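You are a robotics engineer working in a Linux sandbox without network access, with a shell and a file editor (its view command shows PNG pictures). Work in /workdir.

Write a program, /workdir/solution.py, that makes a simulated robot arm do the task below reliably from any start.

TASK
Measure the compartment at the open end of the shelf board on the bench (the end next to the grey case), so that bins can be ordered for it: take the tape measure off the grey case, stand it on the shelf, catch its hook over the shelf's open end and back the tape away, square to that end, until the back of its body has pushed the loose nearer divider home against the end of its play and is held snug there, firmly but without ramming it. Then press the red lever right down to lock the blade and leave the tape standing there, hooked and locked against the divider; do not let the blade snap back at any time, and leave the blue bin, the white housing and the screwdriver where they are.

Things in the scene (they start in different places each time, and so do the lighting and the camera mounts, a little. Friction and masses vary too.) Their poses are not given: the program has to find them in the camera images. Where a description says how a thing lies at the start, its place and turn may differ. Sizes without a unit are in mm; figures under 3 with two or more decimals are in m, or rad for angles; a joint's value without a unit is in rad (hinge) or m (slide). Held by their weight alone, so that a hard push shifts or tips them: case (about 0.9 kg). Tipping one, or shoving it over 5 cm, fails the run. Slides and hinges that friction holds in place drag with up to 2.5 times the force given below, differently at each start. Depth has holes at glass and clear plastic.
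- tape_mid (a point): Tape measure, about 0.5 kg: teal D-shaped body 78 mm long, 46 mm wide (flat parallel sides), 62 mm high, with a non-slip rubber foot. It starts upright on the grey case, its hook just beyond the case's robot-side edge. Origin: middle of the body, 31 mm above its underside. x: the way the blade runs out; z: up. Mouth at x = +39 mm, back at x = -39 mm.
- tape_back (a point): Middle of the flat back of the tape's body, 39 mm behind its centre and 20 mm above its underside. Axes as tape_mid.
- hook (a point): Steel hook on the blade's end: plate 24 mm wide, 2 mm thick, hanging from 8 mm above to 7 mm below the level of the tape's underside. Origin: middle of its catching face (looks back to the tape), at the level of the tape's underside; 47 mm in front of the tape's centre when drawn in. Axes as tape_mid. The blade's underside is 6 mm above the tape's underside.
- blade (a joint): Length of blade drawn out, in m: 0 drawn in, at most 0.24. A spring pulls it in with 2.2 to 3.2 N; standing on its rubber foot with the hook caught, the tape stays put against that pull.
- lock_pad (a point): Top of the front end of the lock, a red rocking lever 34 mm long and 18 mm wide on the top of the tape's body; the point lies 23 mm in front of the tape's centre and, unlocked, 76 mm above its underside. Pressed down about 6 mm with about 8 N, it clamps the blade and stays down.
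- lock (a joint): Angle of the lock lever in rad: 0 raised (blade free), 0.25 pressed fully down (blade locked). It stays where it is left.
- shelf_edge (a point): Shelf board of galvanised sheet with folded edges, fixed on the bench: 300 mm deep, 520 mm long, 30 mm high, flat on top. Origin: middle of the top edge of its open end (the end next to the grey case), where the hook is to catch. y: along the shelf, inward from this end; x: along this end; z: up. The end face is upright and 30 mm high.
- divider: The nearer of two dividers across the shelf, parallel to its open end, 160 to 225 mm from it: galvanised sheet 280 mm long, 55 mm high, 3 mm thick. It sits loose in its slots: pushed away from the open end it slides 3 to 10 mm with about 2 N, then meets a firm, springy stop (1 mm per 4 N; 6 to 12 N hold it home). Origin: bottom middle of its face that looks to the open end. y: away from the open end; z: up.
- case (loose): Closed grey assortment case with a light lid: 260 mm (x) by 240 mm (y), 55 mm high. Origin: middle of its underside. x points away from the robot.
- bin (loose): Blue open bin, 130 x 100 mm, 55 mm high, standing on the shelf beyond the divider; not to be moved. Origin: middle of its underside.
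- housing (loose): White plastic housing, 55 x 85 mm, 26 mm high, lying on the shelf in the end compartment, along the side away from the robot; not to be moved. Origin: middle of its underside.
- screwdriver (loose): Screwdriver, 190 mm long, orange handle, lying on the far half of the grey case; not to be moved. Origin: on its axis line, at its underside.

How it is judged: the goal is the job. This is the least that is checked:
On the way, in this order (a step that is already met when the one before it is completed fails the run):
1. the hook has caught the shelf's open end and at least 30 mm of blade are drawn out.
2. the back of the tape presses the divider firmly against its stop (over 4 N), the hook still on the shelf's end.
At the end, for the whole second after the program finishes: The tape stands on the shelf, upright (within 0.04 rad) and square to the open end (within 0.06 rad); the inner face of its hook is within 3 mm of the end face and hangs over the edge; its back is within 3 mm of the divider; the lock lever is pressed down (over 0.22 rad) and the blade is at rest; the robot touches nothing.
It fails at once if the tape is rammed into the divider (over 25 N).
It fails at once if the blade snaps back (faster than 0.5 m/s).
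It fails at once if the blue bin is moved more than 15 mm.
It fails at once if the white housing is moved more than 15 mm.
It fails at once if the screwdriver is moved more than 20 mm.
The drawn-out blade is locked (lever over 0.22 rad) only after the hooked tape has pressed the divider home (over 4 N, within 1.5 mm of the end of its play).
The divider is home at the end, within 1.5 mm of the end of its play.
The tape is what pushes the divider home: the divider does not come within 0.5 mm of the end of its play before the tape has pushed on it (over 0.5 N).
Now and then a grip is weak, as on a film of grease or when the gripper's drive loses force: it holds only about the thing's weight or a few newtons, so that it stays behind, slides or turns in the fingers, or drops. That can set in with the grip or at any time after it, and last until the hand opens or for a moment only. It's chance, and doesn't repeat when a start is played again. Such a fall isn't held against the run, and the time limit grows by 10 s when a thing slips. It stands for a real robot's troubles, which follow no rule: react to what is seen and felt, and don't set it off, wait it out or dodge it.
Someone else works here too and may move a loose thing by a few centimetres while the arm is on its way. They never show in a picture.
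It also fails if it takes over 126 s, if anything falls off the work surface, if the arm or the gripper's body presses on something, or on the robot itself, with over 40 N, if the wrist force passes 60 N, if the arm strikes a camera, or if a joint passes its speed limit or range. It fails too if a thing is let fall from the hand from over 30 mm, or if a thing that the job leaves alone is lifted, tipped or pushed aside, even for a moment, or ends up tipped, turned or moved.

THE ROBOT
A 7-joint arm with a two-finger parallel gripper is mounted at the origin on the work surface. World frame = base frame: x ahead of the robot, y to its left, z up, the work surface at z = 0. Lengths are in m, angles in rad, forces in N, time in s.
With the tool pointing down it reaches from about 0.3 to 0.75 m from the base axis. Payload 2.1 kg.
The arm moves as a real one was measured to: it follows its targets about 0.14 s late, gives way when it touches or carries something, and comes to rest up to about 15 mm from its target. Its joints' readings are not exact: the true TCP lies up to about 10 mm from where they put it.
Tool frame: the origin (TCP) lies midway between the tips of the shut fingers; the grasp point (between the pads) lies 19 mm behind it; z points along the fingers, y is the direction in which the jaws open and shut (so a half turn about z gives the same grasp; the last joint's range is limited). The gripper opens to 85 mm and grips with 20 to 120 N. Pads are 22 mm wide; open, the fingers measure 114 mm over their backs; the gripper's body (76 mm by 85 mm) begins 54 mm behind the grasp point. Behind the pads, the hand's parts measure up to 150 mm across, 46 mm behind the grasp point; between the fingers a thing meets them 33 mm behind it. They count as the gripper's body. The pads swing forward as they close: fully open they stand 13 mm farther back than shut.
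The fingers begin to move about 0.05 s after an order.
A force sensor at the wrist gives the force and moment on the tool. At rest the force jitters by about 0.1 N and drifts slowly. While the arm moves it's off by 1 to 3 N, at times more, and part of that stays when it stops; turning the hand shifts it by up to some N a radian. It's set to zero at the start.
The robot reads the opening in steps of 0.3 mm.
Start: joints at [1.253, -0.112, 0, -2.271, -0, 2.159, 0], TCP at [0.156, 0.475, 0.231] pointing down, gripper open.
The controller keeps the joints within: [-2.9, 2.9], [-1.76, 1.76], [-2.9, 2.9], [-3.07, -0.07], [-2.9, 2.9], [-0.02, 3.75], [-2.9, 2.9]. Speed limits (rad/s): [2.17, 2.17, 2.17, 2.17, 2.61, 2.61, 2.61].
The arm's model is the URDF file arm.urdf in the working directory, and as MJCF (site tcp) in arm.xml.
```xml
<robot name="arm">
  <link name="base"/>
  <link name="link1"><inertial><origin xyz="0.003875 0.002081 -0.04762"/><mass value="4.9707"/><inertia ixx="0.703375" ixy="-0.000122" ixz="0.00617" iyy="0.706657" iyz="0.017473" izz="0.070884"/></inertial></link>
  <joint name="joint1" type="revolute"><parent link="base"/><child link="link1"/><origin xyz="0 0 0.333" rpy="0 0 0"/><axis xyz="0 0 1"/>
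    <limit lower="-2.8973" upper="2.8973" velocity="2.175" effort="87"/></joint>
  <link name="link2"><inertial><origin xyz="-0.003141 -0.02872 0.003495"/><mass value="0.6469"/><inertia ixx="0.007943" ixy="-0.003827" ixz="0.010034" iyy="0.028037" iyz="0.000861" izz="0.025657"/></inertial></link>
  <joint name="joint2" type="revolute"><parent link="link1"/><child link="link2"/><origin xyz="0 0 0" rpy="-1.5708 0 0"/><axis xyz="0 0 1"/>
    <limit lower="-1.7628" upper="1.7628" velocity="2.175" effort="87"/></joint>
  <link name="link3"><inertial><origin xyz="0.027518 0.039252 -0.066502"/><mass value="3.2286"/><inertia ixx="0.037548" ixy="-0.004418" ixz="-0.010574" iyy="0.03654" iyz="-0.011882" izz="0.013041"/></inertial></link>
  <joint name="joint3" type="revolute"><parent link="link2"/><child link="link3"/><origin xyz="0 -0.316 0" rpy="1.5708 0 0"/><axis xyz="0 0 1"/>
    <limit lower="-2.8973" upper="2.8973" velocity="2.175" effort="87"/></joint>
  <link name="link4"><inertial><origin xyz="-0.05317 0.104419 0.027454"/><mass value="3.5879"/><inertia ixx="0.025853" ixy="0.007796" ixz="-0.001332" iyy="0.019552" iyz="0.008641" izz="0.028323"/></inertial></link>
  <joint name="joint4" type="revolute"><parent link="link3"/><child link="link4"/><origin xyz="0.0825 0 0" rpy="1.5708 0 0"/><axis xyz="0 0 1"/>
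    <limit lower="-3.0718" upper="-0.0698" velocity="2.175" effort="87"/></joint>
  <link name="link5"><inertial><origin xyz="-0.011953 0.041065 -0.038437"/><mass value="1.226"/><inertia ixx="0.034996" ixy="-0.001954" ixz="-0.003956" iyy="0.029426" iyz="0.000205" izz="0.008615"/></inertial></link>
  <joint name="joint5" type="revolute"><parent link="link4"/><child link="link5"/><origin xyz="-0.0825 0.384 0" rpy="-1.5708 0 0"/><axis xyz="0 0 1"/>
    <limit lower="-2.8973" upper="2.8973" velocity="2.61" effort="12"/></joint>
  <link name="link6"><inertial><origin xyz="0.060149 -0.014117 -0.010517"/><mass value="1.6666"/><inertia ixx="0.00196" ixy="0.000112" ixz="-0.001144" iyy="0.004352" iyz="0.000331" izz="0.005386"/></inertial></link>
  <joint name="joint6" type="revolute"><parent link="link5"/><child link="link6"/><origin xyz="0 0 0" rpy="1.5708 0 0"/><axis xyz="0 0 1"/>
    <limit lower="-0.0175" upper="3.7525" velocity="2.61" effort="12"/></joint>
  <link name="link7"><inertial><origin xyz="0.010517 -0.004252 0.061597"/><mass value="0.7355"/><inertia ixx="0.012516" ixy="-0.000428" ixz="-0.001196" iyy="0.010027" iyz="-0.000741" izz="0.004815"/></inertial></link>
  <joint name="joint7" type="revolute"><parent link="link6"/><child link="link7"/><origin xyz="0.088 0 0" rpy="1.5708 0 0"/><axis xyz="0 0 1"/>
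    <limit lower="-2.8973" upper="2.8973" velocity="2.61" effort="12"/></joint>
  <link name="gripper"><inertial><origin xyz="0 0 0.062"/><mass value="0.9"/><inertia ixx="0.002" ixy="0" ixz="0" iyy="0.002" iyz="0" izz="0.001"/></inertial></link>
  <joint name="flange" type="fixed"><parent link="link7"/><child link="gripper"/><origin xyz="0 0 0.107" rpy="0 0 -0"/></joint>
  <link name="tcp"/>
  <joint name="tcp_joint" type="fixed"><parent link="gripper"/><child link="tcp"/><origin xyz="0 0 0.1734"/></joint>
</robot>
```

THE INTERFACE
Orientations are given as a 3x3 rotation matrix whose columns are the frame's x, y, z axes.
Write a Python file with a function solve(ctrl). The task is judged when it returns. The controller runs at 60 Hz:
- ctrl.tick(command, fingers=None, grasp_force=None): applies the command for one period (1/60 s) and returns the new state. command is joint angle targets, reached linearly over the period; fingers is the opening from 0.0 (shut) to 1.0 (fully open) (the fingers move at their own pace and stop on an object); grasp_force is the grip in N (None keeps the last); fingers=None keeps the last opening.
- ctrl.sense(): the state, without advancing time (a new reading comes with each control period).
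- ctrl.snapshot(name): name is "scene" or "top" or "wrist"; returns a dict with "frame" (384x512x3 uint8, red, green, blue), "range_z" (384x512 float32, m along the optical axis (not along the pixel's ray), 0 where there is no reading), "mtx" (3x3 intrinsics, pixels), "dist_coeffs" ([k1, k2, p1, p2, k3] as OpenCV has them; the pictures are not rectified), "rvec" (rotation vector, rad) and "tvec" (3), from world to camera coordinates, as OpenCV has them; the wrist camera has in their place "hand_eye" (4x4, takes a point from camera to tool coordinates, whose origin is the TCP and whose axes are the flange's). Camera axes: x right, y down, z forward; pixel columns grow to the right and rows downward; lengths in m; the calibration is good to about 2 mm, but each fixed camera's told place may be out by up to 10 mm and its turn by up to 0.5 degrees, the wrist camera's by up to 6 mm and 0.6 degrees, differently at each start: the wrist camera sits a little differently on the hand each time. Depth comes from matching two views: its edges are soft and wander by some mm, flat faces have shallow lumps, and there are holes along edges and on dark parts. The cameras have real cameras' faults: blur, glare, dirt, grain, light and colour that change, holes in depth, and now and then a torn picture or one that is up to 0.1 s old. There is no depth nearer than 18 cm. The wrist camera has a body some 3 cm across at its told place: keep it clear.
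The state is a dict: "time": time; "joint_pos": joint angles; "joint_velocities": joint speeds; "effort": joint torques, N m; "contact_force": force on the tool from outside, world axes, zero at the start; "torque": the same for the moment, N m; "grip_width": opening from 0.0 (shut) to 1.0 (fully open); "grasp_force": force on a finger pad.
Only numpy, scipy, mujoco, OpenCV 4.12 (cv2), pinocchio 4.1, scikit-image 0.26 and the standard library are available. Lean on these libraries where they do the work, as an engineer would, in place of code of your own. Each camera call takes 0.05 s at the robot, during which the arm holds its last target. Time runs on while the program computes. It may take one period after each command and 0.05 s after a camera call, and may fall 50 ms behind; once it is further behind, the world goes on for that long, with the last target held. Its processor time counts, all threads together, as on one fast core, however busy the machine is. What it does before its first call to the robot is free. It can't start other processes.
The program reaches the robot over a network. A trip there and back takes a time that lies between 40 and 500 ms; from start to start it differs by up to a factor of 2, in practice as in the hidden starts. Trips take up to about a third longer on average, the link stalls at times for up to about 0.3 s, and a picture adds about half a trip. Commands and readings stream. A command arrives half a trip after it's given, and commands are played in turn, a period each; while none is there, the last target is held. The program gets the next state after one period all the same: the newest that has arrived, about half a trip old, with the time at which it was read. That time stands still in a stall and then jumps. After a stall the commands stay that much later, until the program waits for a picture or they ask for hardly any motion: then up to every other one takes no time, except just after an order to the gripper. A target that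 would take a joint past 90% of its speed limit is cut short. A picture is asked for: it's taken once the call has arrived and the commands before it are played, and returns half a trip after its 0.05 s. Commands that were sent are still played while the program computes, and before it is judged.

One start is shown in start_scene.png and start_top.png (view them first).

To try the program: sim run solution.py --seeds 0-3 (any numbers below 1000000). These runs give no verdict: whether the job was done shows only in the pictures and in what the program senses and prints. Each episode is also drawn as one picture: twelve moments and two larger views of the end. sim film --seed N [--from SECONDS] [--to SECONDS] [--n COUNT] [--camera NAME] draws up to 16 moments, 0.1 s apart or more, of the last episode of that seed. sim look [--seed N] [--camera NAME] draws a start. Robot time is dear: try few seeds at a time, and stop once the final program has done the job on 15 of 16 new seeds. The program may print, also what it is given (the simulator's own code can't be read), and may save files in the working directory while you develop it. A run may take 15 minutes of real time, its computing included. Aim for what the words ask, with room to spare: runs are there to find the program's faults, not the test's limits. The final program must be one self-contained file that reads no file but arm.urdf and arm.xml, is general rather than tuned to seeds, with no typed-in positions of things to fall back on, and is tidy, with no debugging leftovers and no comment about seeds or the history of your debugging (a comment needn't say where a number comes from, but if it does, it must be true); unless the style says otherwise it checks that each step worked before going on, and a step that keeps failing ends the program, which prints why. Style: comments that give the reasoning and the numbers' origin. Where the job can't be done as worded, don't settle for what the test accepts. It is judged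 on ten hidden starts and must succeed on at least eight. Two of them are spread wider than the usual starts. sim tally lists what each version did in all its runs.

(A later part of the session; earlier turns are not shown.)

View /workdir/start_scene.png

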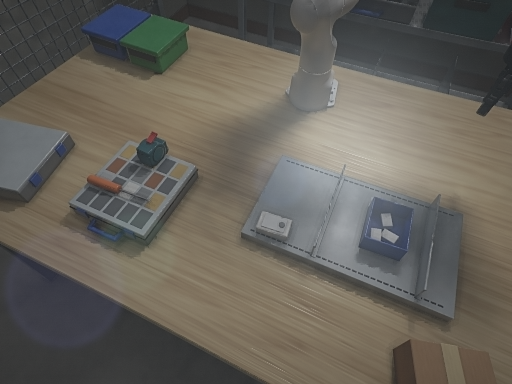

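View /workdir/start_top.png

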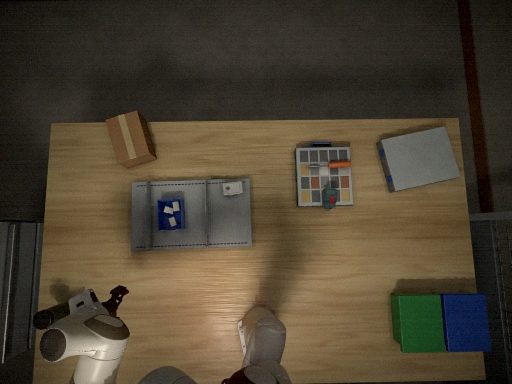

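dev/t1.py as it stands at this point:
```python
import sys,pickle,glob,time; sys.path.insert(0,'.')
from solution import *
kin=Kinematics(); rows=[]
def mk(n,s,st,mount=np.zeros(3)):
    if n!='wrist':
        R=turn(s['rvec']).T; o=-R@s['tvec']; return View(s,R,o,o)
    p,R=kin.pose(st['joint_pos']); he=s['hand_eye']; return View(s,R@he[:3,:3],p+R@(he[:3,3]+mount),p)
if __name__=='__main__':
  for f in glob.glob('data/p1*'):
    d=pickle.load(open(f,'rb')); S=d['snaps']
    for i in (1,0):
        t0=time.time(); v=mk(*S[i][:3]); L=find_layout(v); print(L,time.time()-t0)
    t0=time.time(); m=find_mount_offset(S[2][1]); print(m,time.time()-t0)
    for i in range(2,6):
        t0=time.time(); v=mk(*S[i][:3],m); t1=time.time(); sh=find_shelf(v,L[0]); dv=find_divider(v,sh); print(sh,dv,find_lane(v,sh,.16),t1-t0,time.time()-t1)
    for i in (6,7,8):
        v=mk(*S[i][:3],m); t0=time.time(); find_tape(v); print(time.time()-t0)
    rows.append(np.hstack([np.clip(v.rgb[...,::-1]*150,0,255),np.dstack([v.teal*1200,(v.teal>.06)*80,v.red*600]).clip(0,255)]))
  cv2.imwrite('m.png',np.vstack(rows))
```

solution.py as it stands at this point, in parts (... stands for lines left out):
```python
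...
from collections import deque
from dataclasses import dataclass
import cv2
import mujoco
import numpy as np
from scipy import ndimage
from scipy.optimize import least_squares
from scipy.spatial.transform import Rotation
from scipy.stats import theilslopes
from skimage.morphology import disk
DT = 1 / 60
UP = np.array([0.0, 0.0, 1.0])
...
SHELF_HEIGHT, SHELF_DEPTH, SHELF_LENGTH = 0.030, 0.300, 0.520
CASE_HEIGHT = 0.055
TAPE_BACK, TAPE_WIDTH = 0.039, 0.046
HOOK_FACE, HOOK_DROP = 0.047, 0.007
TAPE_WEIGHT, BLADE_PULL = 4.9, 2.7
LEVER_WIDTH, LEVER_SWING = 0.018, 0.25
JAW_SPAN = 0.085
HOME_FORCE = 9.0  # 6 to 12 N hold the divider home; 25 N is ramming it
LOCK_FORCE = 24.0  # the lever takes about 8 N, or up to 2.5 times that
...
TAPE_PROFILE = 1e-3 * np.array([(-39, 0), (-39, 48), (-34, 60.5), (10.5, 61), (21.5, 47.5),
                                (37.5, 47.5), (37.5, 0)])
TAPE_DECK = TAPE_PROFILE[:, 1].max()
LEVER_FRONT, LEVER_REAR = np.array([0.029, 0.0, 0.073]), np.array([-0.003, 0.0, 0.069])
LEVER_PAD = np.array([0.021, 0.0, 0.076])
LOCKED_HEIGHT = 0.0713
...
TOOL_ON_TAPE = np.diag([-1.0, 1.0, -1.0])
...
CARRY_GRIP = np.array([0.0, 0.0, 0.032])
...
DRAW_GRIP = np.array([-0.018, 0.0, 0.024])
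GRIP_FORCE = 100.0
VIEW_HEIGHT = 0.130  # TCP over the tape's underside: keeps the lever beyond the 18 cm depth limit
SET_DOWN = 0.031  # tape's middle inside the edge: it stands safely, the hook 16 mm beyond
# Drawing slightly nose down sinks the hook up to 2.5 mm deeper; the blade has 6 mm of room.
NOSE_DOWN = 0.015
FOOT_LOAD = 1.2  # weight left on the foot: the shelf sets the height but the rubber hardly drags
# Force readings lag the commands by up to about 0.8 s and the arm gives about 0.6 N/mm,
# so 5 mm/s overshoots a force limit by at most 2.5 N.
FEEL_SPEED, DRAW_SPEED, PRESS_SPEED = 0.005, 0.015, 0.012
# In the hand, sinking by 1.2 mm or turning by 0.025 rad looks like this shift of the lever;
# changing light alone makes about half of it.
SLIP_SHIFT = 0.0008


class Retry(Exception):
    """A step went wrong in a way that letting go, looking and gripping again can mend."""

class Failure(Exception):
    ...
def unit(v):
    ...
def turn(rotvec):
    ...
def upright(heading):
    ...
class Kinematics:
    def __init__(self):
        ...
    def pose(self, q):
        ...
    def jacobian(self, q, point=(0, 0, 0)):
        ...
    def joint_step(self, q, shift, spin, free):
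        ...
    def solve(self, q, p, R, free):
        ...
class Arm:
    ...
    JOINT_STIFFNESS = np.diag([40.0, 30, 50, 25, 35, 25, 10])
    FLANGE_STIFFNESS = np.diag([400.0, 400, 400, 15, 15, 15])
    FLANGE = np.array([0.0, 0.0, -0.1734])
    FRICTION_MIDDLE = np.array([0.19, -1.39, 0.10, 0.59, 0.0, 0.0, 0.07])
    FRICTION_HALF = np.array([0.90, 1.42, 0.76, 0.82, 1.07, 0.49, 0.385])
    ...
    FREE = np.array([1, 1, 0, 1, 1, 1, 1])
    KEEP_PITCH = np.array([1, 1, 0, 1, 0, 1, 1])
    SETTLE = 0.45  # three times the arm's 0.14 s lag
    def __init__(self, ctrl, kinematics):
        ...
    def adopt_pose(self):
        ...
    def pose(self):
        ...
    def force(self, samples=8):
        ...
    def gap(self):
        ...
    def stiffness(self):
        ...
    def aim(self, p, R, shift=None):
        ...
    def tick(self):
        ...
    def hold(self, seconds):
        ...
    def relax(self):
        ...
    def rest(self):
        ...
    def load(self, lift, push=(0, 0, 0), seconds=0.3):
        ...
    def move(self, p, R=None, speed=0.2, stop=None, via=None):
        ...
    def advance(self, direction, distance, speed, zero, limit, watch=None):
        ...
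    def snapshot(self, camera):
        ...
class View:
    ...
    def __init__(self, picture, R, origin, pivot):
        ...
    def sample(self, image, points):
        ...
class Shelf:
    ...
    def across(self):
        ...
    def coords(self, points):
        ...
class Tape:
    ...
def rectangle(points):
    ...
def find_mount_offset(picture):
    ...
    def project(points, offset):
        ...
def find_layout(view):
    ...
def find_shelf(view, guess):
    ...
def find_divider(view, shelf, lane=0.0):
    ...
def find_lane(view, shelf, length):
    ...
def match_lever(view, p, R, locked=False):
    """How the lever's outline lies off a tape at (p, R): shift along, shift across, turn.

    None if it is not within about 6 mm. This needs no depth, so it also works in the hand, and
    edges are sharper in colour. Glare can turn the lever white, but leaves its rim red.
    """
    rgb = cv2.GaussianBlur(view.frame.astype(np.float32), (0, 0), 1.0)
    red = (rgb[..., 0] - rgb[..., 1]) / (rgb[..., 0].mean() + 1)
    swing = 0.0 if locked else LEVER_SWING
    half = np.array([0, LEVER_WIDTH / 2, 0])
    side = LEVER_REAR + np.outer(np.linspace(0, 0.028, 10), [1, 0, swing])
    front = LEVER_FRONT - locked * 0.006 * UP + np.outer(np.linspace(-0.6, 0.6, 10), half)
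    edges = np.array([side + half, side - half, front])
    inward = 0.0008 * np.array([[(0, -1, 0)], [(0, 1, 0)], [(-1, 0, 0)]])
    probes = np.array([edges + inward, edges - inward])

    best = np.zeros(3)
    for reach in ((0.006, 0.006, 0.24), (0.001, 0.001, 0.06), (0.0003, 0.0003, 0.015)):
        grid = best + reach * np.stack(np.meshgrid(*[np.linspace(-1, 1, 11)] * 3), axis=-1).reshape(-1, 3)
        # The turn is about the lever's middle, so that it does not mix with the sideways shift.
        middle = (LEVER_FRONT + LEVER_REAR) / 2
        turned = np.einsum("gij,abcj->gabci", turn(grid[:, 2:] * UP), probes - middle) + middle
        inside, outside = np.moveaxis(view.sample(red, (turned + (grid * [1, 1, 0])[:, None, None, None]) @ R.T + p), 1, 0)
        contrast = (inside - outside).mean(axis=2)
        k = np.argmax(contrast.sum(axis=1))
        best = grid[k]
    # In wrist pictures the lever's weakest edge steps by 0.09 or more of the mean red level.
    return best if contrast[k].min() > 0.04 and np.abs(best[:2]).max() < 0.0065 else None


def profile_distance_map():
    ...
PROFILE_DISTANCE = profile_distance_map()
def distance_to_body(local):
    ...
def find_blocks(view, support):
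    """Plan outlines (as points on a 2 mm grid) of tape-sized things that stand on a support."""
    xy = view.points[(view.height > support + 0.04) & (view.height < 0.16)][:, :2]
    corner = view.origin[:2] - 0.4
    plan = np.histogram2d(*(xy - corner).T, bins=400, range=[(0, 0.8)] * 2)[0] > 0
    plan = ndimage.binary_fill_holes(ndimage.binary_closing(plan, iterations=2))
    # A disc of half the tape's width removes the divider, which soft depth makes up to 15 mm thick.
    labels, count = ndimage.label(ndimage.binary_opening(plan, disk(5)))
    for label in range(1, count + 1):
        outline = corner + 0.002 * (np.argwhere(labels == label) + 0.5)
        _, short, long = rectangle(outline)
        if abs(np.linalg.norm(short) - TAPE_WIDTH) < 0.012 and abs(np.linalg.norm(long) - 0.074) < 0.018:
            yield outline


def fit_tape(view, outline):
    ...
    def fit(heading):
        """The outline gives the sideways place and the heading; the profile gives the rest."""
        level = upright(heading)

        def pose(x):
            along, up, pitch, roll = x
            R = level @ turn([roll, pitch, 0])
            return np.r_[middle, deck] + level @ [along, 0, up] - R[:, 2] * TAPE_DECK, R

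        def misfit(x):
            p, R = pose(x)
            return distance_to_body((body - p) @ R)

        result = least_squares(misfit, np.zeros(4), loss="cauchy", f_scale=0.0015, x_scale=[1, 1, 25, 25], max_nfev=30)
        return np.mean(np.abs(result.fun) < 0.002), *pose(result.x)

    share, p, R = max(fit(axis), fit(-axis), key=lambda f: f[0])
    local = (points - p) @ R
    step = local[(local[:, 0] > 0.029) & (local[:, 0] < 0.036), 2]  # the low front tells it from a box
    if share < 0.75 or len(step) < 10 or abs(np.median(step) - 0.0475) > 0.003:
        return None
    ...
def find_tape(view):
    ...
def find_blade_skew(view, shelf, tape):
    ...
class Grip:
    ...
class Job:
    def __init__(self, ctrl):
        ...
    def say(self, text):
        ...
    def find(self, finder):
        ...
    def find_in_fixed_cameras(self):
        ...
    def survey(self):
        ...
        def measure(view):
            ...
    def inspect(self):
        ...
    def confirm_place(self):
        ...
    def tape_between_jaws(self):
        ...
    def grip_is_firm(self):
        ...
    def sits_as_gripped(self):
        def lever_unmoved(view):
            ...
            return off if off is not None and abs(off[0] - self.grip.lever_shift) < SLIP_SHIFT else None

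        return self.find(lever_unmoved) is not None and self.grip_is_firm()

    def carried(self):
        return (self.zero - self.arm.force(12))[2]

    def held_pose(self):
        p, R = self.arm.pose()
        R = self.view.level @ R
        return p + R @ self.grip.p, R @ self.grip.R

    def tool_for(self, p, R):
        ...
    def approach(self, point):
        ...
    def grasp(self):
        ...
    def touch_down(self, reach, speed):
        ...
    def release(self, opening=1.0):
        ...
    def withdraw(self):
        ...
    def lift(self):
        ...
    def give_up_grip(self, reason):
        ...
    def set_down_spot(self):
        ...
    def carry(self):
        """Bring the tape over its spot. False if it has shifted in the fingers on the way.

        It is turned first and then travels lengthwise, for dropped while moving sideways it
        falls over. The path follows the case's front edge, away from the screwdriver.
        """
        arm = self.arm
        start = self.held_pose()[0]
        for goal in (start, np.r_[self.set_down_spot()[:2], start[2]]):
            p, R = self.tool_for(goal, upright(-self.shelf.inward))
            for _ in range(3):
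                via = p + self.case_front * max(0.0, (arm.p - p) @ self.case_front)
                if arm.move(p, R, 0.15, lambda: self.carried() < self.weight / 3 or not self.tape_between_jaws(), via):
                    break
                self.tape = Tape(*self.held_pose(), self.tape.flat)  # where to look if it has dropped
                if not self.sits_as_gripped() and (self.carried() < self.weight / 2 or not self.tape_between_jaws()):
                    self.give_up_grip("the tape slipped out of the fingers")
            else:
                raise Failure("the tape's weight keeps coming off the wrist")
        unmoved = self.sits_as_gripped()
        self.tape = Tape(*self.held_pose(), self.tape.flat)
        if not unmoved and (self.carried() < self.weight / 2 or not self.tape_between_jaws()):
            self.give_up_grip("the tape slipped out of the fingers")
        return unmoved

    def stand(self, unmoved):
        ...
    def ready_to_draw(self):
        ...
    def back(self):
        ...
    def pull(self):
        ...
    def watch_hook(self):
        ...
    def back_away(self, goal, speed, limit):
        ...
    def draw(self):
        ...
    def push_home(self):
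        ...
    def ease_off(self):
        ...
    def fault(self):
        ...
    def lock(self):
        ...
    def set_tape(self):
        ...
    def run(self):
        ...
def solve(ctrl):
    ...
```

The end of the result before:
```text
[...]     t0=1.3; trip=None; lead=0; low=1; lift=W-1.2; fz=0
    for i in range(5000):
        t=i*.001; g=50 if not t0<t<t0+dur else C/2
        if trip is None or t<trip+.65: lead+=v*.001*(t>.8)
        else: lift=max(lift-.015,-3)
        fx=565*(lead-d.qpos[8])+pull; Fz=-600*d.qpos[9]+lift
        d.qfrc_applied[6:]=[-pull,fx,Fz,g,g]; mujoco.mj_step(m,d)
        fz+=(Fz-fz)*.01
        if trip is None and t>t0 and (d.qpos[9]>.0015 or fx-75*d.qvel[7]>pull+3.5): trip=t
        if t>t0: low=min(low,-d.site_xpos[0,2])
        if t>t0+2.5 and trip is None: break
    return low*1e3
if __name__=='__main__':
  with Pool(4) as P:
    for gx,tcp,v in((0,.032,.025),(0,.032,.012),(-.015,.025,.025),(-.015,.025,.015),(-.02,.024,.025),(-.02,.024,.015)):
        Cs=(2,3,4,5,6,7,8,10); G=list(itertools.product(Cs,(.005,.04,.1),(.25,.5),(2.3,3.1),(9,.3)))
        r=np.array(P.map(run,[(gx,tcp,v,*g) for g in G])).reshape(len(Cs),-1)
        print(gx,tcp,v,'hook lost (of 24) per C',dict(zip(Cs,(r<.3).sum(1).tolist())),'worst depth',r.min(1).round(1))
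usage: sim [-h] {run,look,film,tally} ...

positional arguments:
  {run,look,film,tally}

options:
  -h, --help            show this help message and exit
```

```bash
cd /workdir && mv data/r_* old/; echo '[["back_away",2,150,25],["carry",1,50,-1]]' > dev/scen.json; rm -rf dev/locks; mkdir dev/locks; sim run dev/runslip.py --seeds 25,26 2>&1 | tail -90
```

```text
seed 25: ran (110.49 s, 1.78 s of it while the program computed)
  peaks (forces smoothed over 0.04 s; joint_speed as a share of its limit): {'wrist_N': 23.76, 'joint_speed': 0.53}
  printed:
    SCENARIO ['carry', 1, 50, -1]
       4.2 s  the divider stands 175 mm from the open end
       4.2     survey [0.451 0.008 0.029] [0.039 0.999 0.   ] lane 0.0 mount [-4.  -3.5  1.5] trip 0.46
       7.6     inspect [ 0.3899 -0.2912  0.054 ] [3.141 0.    0.   ] True 0.0773
      13.7     grasp [-0.6  0.  32.2] [-2.4  1.   2.3]
      15.8     sits_as_gripped True 0.0 gf 102 carried 6.5 pull -0.6 back -0.2620 z 0.0448 nd -0.0015
       EMULATED SLIP at 16.8333
      19.8     sits_as_gripped False None gf 103 carried -5.2 pull -3.6 back -0.2588 z 0.0537 nd 0.0000
      20.8   !!! the tape slipped out of the fingers | carried -6.8 gf 103 gap 0.0442
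      25.5     inspect [ 0.3892 -0.2946  0.054 ] [-2.233  0.     0.   ] True 0.0770
      25.5 s  the tape slipped out of the fingers; gripping it anew
      31.6     grasp [-1.3  0.  31.9] [-2.6  2.6  5.3]
      33.8     sits_as_gripped True 0.0 gf 103 carried 6.5 pull 0.0 back -0.2658 z 0.0462 nd -0.0002
      38.7     sits_as_gripped True 0.0 gf 103 carried 6.0 pull -0.1 back 0.0711 z 0.0464 nd 0.0014
      43.2 s  the tape stands on the shelf
      48.5     grasp [-19.9  -0.   24.9] [-2.2  0.3  3.5]
      50.1   !!! the grip gave way while the tape was backed away | carried 4.2 gf 69 gap 0.0451
      55.0     inspect [0.4506 0.0405 0.029 ] [-1.603  0.     0.   ] True 0.0761
      55.0 s  the grip gave way while the tape was backed away; gripping it anew
      61.4     grasp [-19.3  -0.   24.9] [-0.7 -0.7  2.5]
      65.6   !!! the grip gave way while the tape was backed away | carried 5.5 gf 66 gap 0.0451
      70.5     inspect [0.4519 0.072  0.029 ] [-1.6  0.   0. ] True 0.0771
      70.5 s  the grip gave way while the tape was backed away; gripping it anew
      77.0     grasp [-19.1  -0.   24.9] [ 0.4 -0.2  0.4]
      80.9     sits_as_gripped True -0.06 gf 102 carried 5.2 pull 2.4 back 0.1266 z 0.0009 nd 0.0159
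      85.2     sits_as_gripped True -0.12 gf 102 carried 4.8 pull 2.8 back 0.1704 z 0.0016 nd 0.0183
      85.2 s  hooked and drawn; blade and foot drag with 2.8 N
      91.9     sits_as_gripped True -0.12 gf 102 carried 4.4 pull 11.1 back 0.1826 z 0.0017 nd 0.0180
      91.9 s  the divider is home with 8.3 N
      98.1     inspect [0.4555 0.1482 0.0293] [-1.602  0.     0.   ] True 0.0765
      98.1     fault None back 0.1804 div 0.1801549373047861 skew 0.005612519703416368
     105.2 s  pressed the lever with 24 N
     108.7     inspect [0.4555 0.1491 0.0291] [-1.608  0.     0.   ] True 0.0692
     108.7     fault None back 0.1813 div 0.18026111151180832 skew 0.008819757312936294
     108.7 s  done: hooked and locked; by the camera the compartment is 181 mm long
    saved data/s_13807817.pkl
seed 26: ran (79.18 s, 1.39 s of it while the program computed)
  peaks (forces smoothed over 0.04 s; joint_speed as a share of its limit): {'wrist_N': 24.51, 'joint_speed': 0.54}
  printed:
    SCENARIO ['back_away', 2, 150, 25]
       3.8 s  the divider stands 191 mm from the open end
       3.8     survey [0.514 0.043 0.027] [-0.055  0.998  0.   ] lane 0.0 mount [-6.  -1.   2.5] trip 0.39
       7.1     inspect [ 0.4295 -0.2163  0.0528] [-2.817  0.     0.   ] True 0.0768
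      13.1     grasp [ 0.  -0.  32.2] [-1.5  0.8  1.7]
      14.9     sits_as_gripped True 0.0 gf 102 carried 5.1 pull 0.2 back -0.2158 z 0.0472 nd -0.0008
      20.8     sits_as_gripped True 0.0 gf 103 carried 5.3 pull -0.3 back 0.0700 z 0.0459 nd -0.0032
      24.8 s  the tape stands on the shelf
      29.8     grasp [-19.9  -0.   24.4] [-3.2  0.3  4. ]
      36.0     sits_as_gripped True -0.02 gf 102 carried 4.1 pull 2.7 back 0.1217 z 0.0006 nd 0.0161
       EMULATED SLIP at 38.4667
      39.1   !!! the grip gave way while the tape was backed away | carried 0.6 gf 102 gap 0.0448
      43.7     inspect [0.5066 0.1588 0.0278] [-1.522  0.     0.   ] True 0.0768
      43.7 s  the grip gave way while the tape was backed away; gripping it anew
      49.7     grasp [-18.  -0.  25.] [-2.1 -1.6  5. ]
      54.1     sits_as_gripped True -0.26 gf 102 carried 3.7 pull 2.9 back 0.1867 z 0.0005 nd 0.0154
      54.1 s  hooked and drawn; blade and foot drag with 2.9 N
      61.5     sits_as_gripped True -0.06 gf 102 carried 3.6 pull 11.5 back 0.2023 z 0.0006 nd 0.0153
      61.5 s  the divider is home with 8.6 N
      67.1     inspect [0.504  0.2036 0.0281] [-1.52  0.    0.  ] True 0.0763
      67.1     fault None back 0.2000 div 0.1998319453469634 skew 0.009317977150191361
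      74.3 s  pressed the lever with 24 N
      77.5     inspect [0.5039 0.2038 0.0278] [-1.524  0.     0.   ] True 0.0699
      77.5     fault None back 0.2002 div 0.19991352928086192 skew -0.0012012595395430776
      77.5 s  done: hooked and locked; by the camera the compartment is 200 mm long
    saved data/s_4642945.pkl
seed 25 drawn, picture: /workdir/pics/film_39_25.png
seed 26 drawn, picture: /workdir/pics/film_39_26.png
2 run
```

```bash
cd /workdir && cat > dev/t17.py <<'E'
import sys; sys.path.insert(0,'dev')
from t1 import *
S=pickle.load(open('old/r_13729046.pkl','rb'))['snaps']; m=find_mount_offset(S[1][1])
for i,g in ((6,[-.0004,0,.0316]),(9,[-.0198,0,.024])):
    x=S[i]; v=mk(*x[:3],m); p,R=kin.pose(x[2]['joint_pos']); R=v.level@R
    P=p+R@g; RR=R@TOOL_ON_TAPE; a=match_lever(v,P,RR)
    pad=p-R[:,2]*.019
    T=turn(RR[:,1]*.025)
    print(a, match_lever(v,P+.0012*UP,RR)[0]-a[0], match_lever(v,pad+T@(P-pad),T@RR)[0]-a[0])
E
python dev/t17.py; python -m pyflakes solution.py 2>&1 | head; python - <<'E'
import re,ast
s=open('/workdir/solution.py').read()
names=set(re.findall(r'\b[A-Z][A-Z_]{2,}\b',s))|{n.name for n in ast.walk(ast.parse(s)) if isinstance(n,(ast.FunctionDef,ast.ClassDef))}
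print([n for n in names if len(re.findall(r'\b'+n+r'\b',s))<2])
print([(i+1,len(l)) for i,l in enumerate(s.split('\n')) if len(l)>116])
E
```

```text
[ 0.00034 -0.00054  0.003  ] 0.0005200000000000011 -0.00088
[ 0.      -0.00072 -0.003  ] 0.00040000000000000013 -0.0011199999999999995
[]
[(474, 123), (537, 119), (800, 119), (803, 117)]
```

```bash
cd /workdir && python - <<'E'
s=open('solution.py').read()
def rep(a,b):
    global s
    assert s.count(a)==1,a
    s=s.replace(a,b)
rep("""# In the hand, sinking by 1.2 mm or turning by 0.025 rad looks like this shift of the lever;
# changing light alone makes about half of it.""","""# In the hand, sinking by 2 mm or turning by 0.02 rad looks like this shift of the lever.
# Pictures of a firm grip differ by up to about half of it.""")
rep("""    # A disc of half the tape's width removes the divider, which soft depth makes up to 15 mm thick.""",
"""    # A disc of half the tape's width removes the divider, even where soft depth thickens it.""")
rep("""    best = np.zeros(3)
    for reach in ((0.006""","""    middle = (LEVER_FRONT + LEVER_REAR) / 2  # turning about it does not mix with the sideways shift

    best = np.zeros(3)
    for reach in ((0.006""")
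rep("""    probes = np.array([edges + inward, edges - inward])

""","""    probes = np.array([edges + inward, edges - inward])
""")
rep("""        # The turn is about the lever's middle, so that it does not mix with the sideways shift.
        middle = (LEVER_FRONT + LEVER_REAR) / 2
""","")
rep("""        inside, outside = np.moveaxis(view.sample(red, (turned + (grid * [1, 1, 0])[:, None, None, None]) @ R.T + p), 1, 0)
""","""        shifted = turned + (grid * [1, 1, 0])[:, None, None, None]
        inside, outside = np.moveaxis(view.sample(red, shifted @ R.T + p), 1, 0)
""")
rep("""steps by 0.09 or more of the mean red level.""","""steps by about 0.1 of the mean red level or more.""")
rep("""        result = least_squares(misfit, np.zeros(4), loss="cauchy", f_scale=0.0015, x_scale=[1, 1, 25, 25], max_nfev=30)
""","""        result = least_squares(misfit, np.zeros(4), loss="cauchy", f_scale=0.0015,
                               x_scale=[1, 1, 25, 25], max_nfev=30)
""")
rep("""                if arm.move(p, R, 0.15, lambda: self.carried() < self.weight / 3 or not self.tape_between_jaws(), via):
""","""                if arm.move(p, R, 0.15, lambda: not self.hangs_in_hand(1 / 3), via):
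""")
rep("""if not self.sits_as_gripped() and (self.carried() < self.weight / 2 or not self.tape_between_jaws()):""","""if not self.sits_as_gripped() and not self.hangs_in_hand():""")
rep("""if not unmoved and (self.carried() < self.weight / 2 or not self.tape_between_jaws()):""","""if not unmoved and not self.hangs_in_hand():""")
rep("""    def held_pose(self):""","""    def hangs_in_hand(self, share=1 / 2):
        \"\"\"The wrist bears this share of the weight; a moving arm's readings call for a lower one.\"\"\"
        return self.tape_between_jaws() and self.carried() > share * self.weight

    def held_pose(self):""")
open('solution.py','w').write(s)
E
sed -n 450,482p solution.py; mv data/s_* old/; sim run solution.py --seeds 30-33 2>&1 | tail -70
```

```text


def match_lever(view, p, R, locked=False):
    """How the lever's outline lies off a tape at (p, R): shift along, shift across, turn.

    None if it is not within about 6 mm. This needs no depth, so it also works in the hand, and
    edges are sharper in colour. Glare can turn the lever white, but leaves its rim red.
    """
    rgb = cv2.GaussianBlur(view.frame.astype(np.float32), (0, 0), 1.0)
    red = (rgb[..., 0] - rgb[..., 1]) / (rgb[..., 0].mean() + 1)
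    swing = 0.0 if locked else LEVER_SWING
    half = np.array([0, LEVER_WIDTH / 2, 0])
    side = LEVER_REAR + np.outer(np.linspace(0, 0.028, 10), [1, 0, swing])
    front = LEVER_FRONT - locked * 0.006 * UP + np.outer(np.linspace(-0.6, 0.6, 10), half)
    edges = np.array([side + half, side - half, front])
    inward = 0.0008 * np.array([[(0, -1, 0)], [(0, 1, 0)], [(-1, 0, 0)]])
    probes = np.array([edges + inward, edges - inward])
    middle = (LEVER_FRONT + LEVER_REAR) / 2  # turning about it does not mix with the sideways shift

    best = np.zeros(3)
    for reach in ((0.006, 0.006, 0.24), (0.001, 0.001, 0.06), (0.0003, 0.0003, 0.015)):
        grid = best + reach * np.stack(np.meshgrid(*[np.linspace(-1, 1, 11)] * 3), axis=-1).reshape(-1, 3)
        turned = np.einsum("gij,abcj->gabci", turn(grid[:, 2:] * UP), probes - middle) + middle
        shifted = turned + (grid * [1, 1, 0])[:, None, None, None]
        inside, outside = np.moveaxis(view.sample(red, shifted @ R.T + p), 1, 0)
        contrast = (inside - outside).mean(axis=2)
        k = np.argmax(contrast.sum(axis=1))
        best = grid[k]
    # In wrist pictures the lever's weakest edge steps by about 0.1 of the mean red level or more.
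    return best if contrast[k].min() > 0.04 and np.abs(best[:2]).max() < 0.0065 else None


def profile_distance_map():
seed 30: ran (69.53 s, 0.68 s of it while the program computed)
  peaks (forces smoothed over 0.04 s; joint_speed as a share of its limit): {'wrist_N': 24.01, 'joint_speed': 0.52}
  printed:
       4.0 s  the divider stands 208 mm from the open end
      25.9 s  the tape stands on the shelf
      44.0 s  hooked and drawn; blade and foot drag with 2.8 N
      51.6 s  the divider is home with 8.4 N
      64.6 s  pressed the lever with 24 N
      67.8 s  done: hooked and locked; by the camera the compartment is 217 mm long
seed 31: ran (63.18 s, 0.51 s of it while the program computed)
  peaks (forces smoothed over 0.04 s; joint_speed as a share of its limit): {'wrist_N': 24.58, 'joint_speed': 0.58}
  printed:
       3.8 s  the divider stands 163 mm from the open end
      24.0 s  the tape stands on the shelf
      38.1 s  hooked and drawn; blade and foot drag with 2.6 N
      45.7 s  the divider is home with 8.5 N
      58.5 s  pressed the lever with 24 N
      61.6 s  done: hooked and locked; by the camera the compartment is 173 mm long
seed 32: ran (78.07 s, 0.76 s of it while the program computed)
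  peaks (forces smoothed over 0.04 s; joint_speed as a share of its limit): {'wrist_N': 23.11, 'joint_speed': 0.54}
  printed:
       3.7 s  the divider stands 218 mm from the open end
      23.7 s  the tape stands on the shelf
      35.7 s  the grip gave way while the tape was backed away; gripping it anew
      54.2 s  hooked and drawn; blade and foot drag with 3.1 N
      60.8 s  the divider is home with 8.6 N
      73.4 s  pressed the lever with 23 N
      76.5 s  done: hooked and locked; by the camera the compartment is 225 mm long
seed 33: ran (65.69 s, 0.71 s of it while the program computed)
  peaks (forces smoothed over 0.04 s; joint_speed as a share of its limit): {'wrist_N': 23.8, 'joint_speed': 0.55}
  printed:
       3.9 s  the divider stands 184 mm from the open end
      24.9 s  the tape stands on the shelf
      41.0 s  hooked and drawn; blade and foot drag with 3.1 N
      48.0 s  the divider is home with 8.6 N
      61.0 s  pressed the lever with 23 N
      64.1 s  done: hooked and locked; by the camera the compartment is 191 mm long
seed 30 drawn, picture: /workdir/pics/film_43_30.png
seed 31 drawn, picture: /workdir/pics/film_43_31.png
seed 32 drawn, picture: /workdir/pics/film_43_32.png
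seed 33 drawn, picture: /workdir/pics/film_43_33.png
4 run
```

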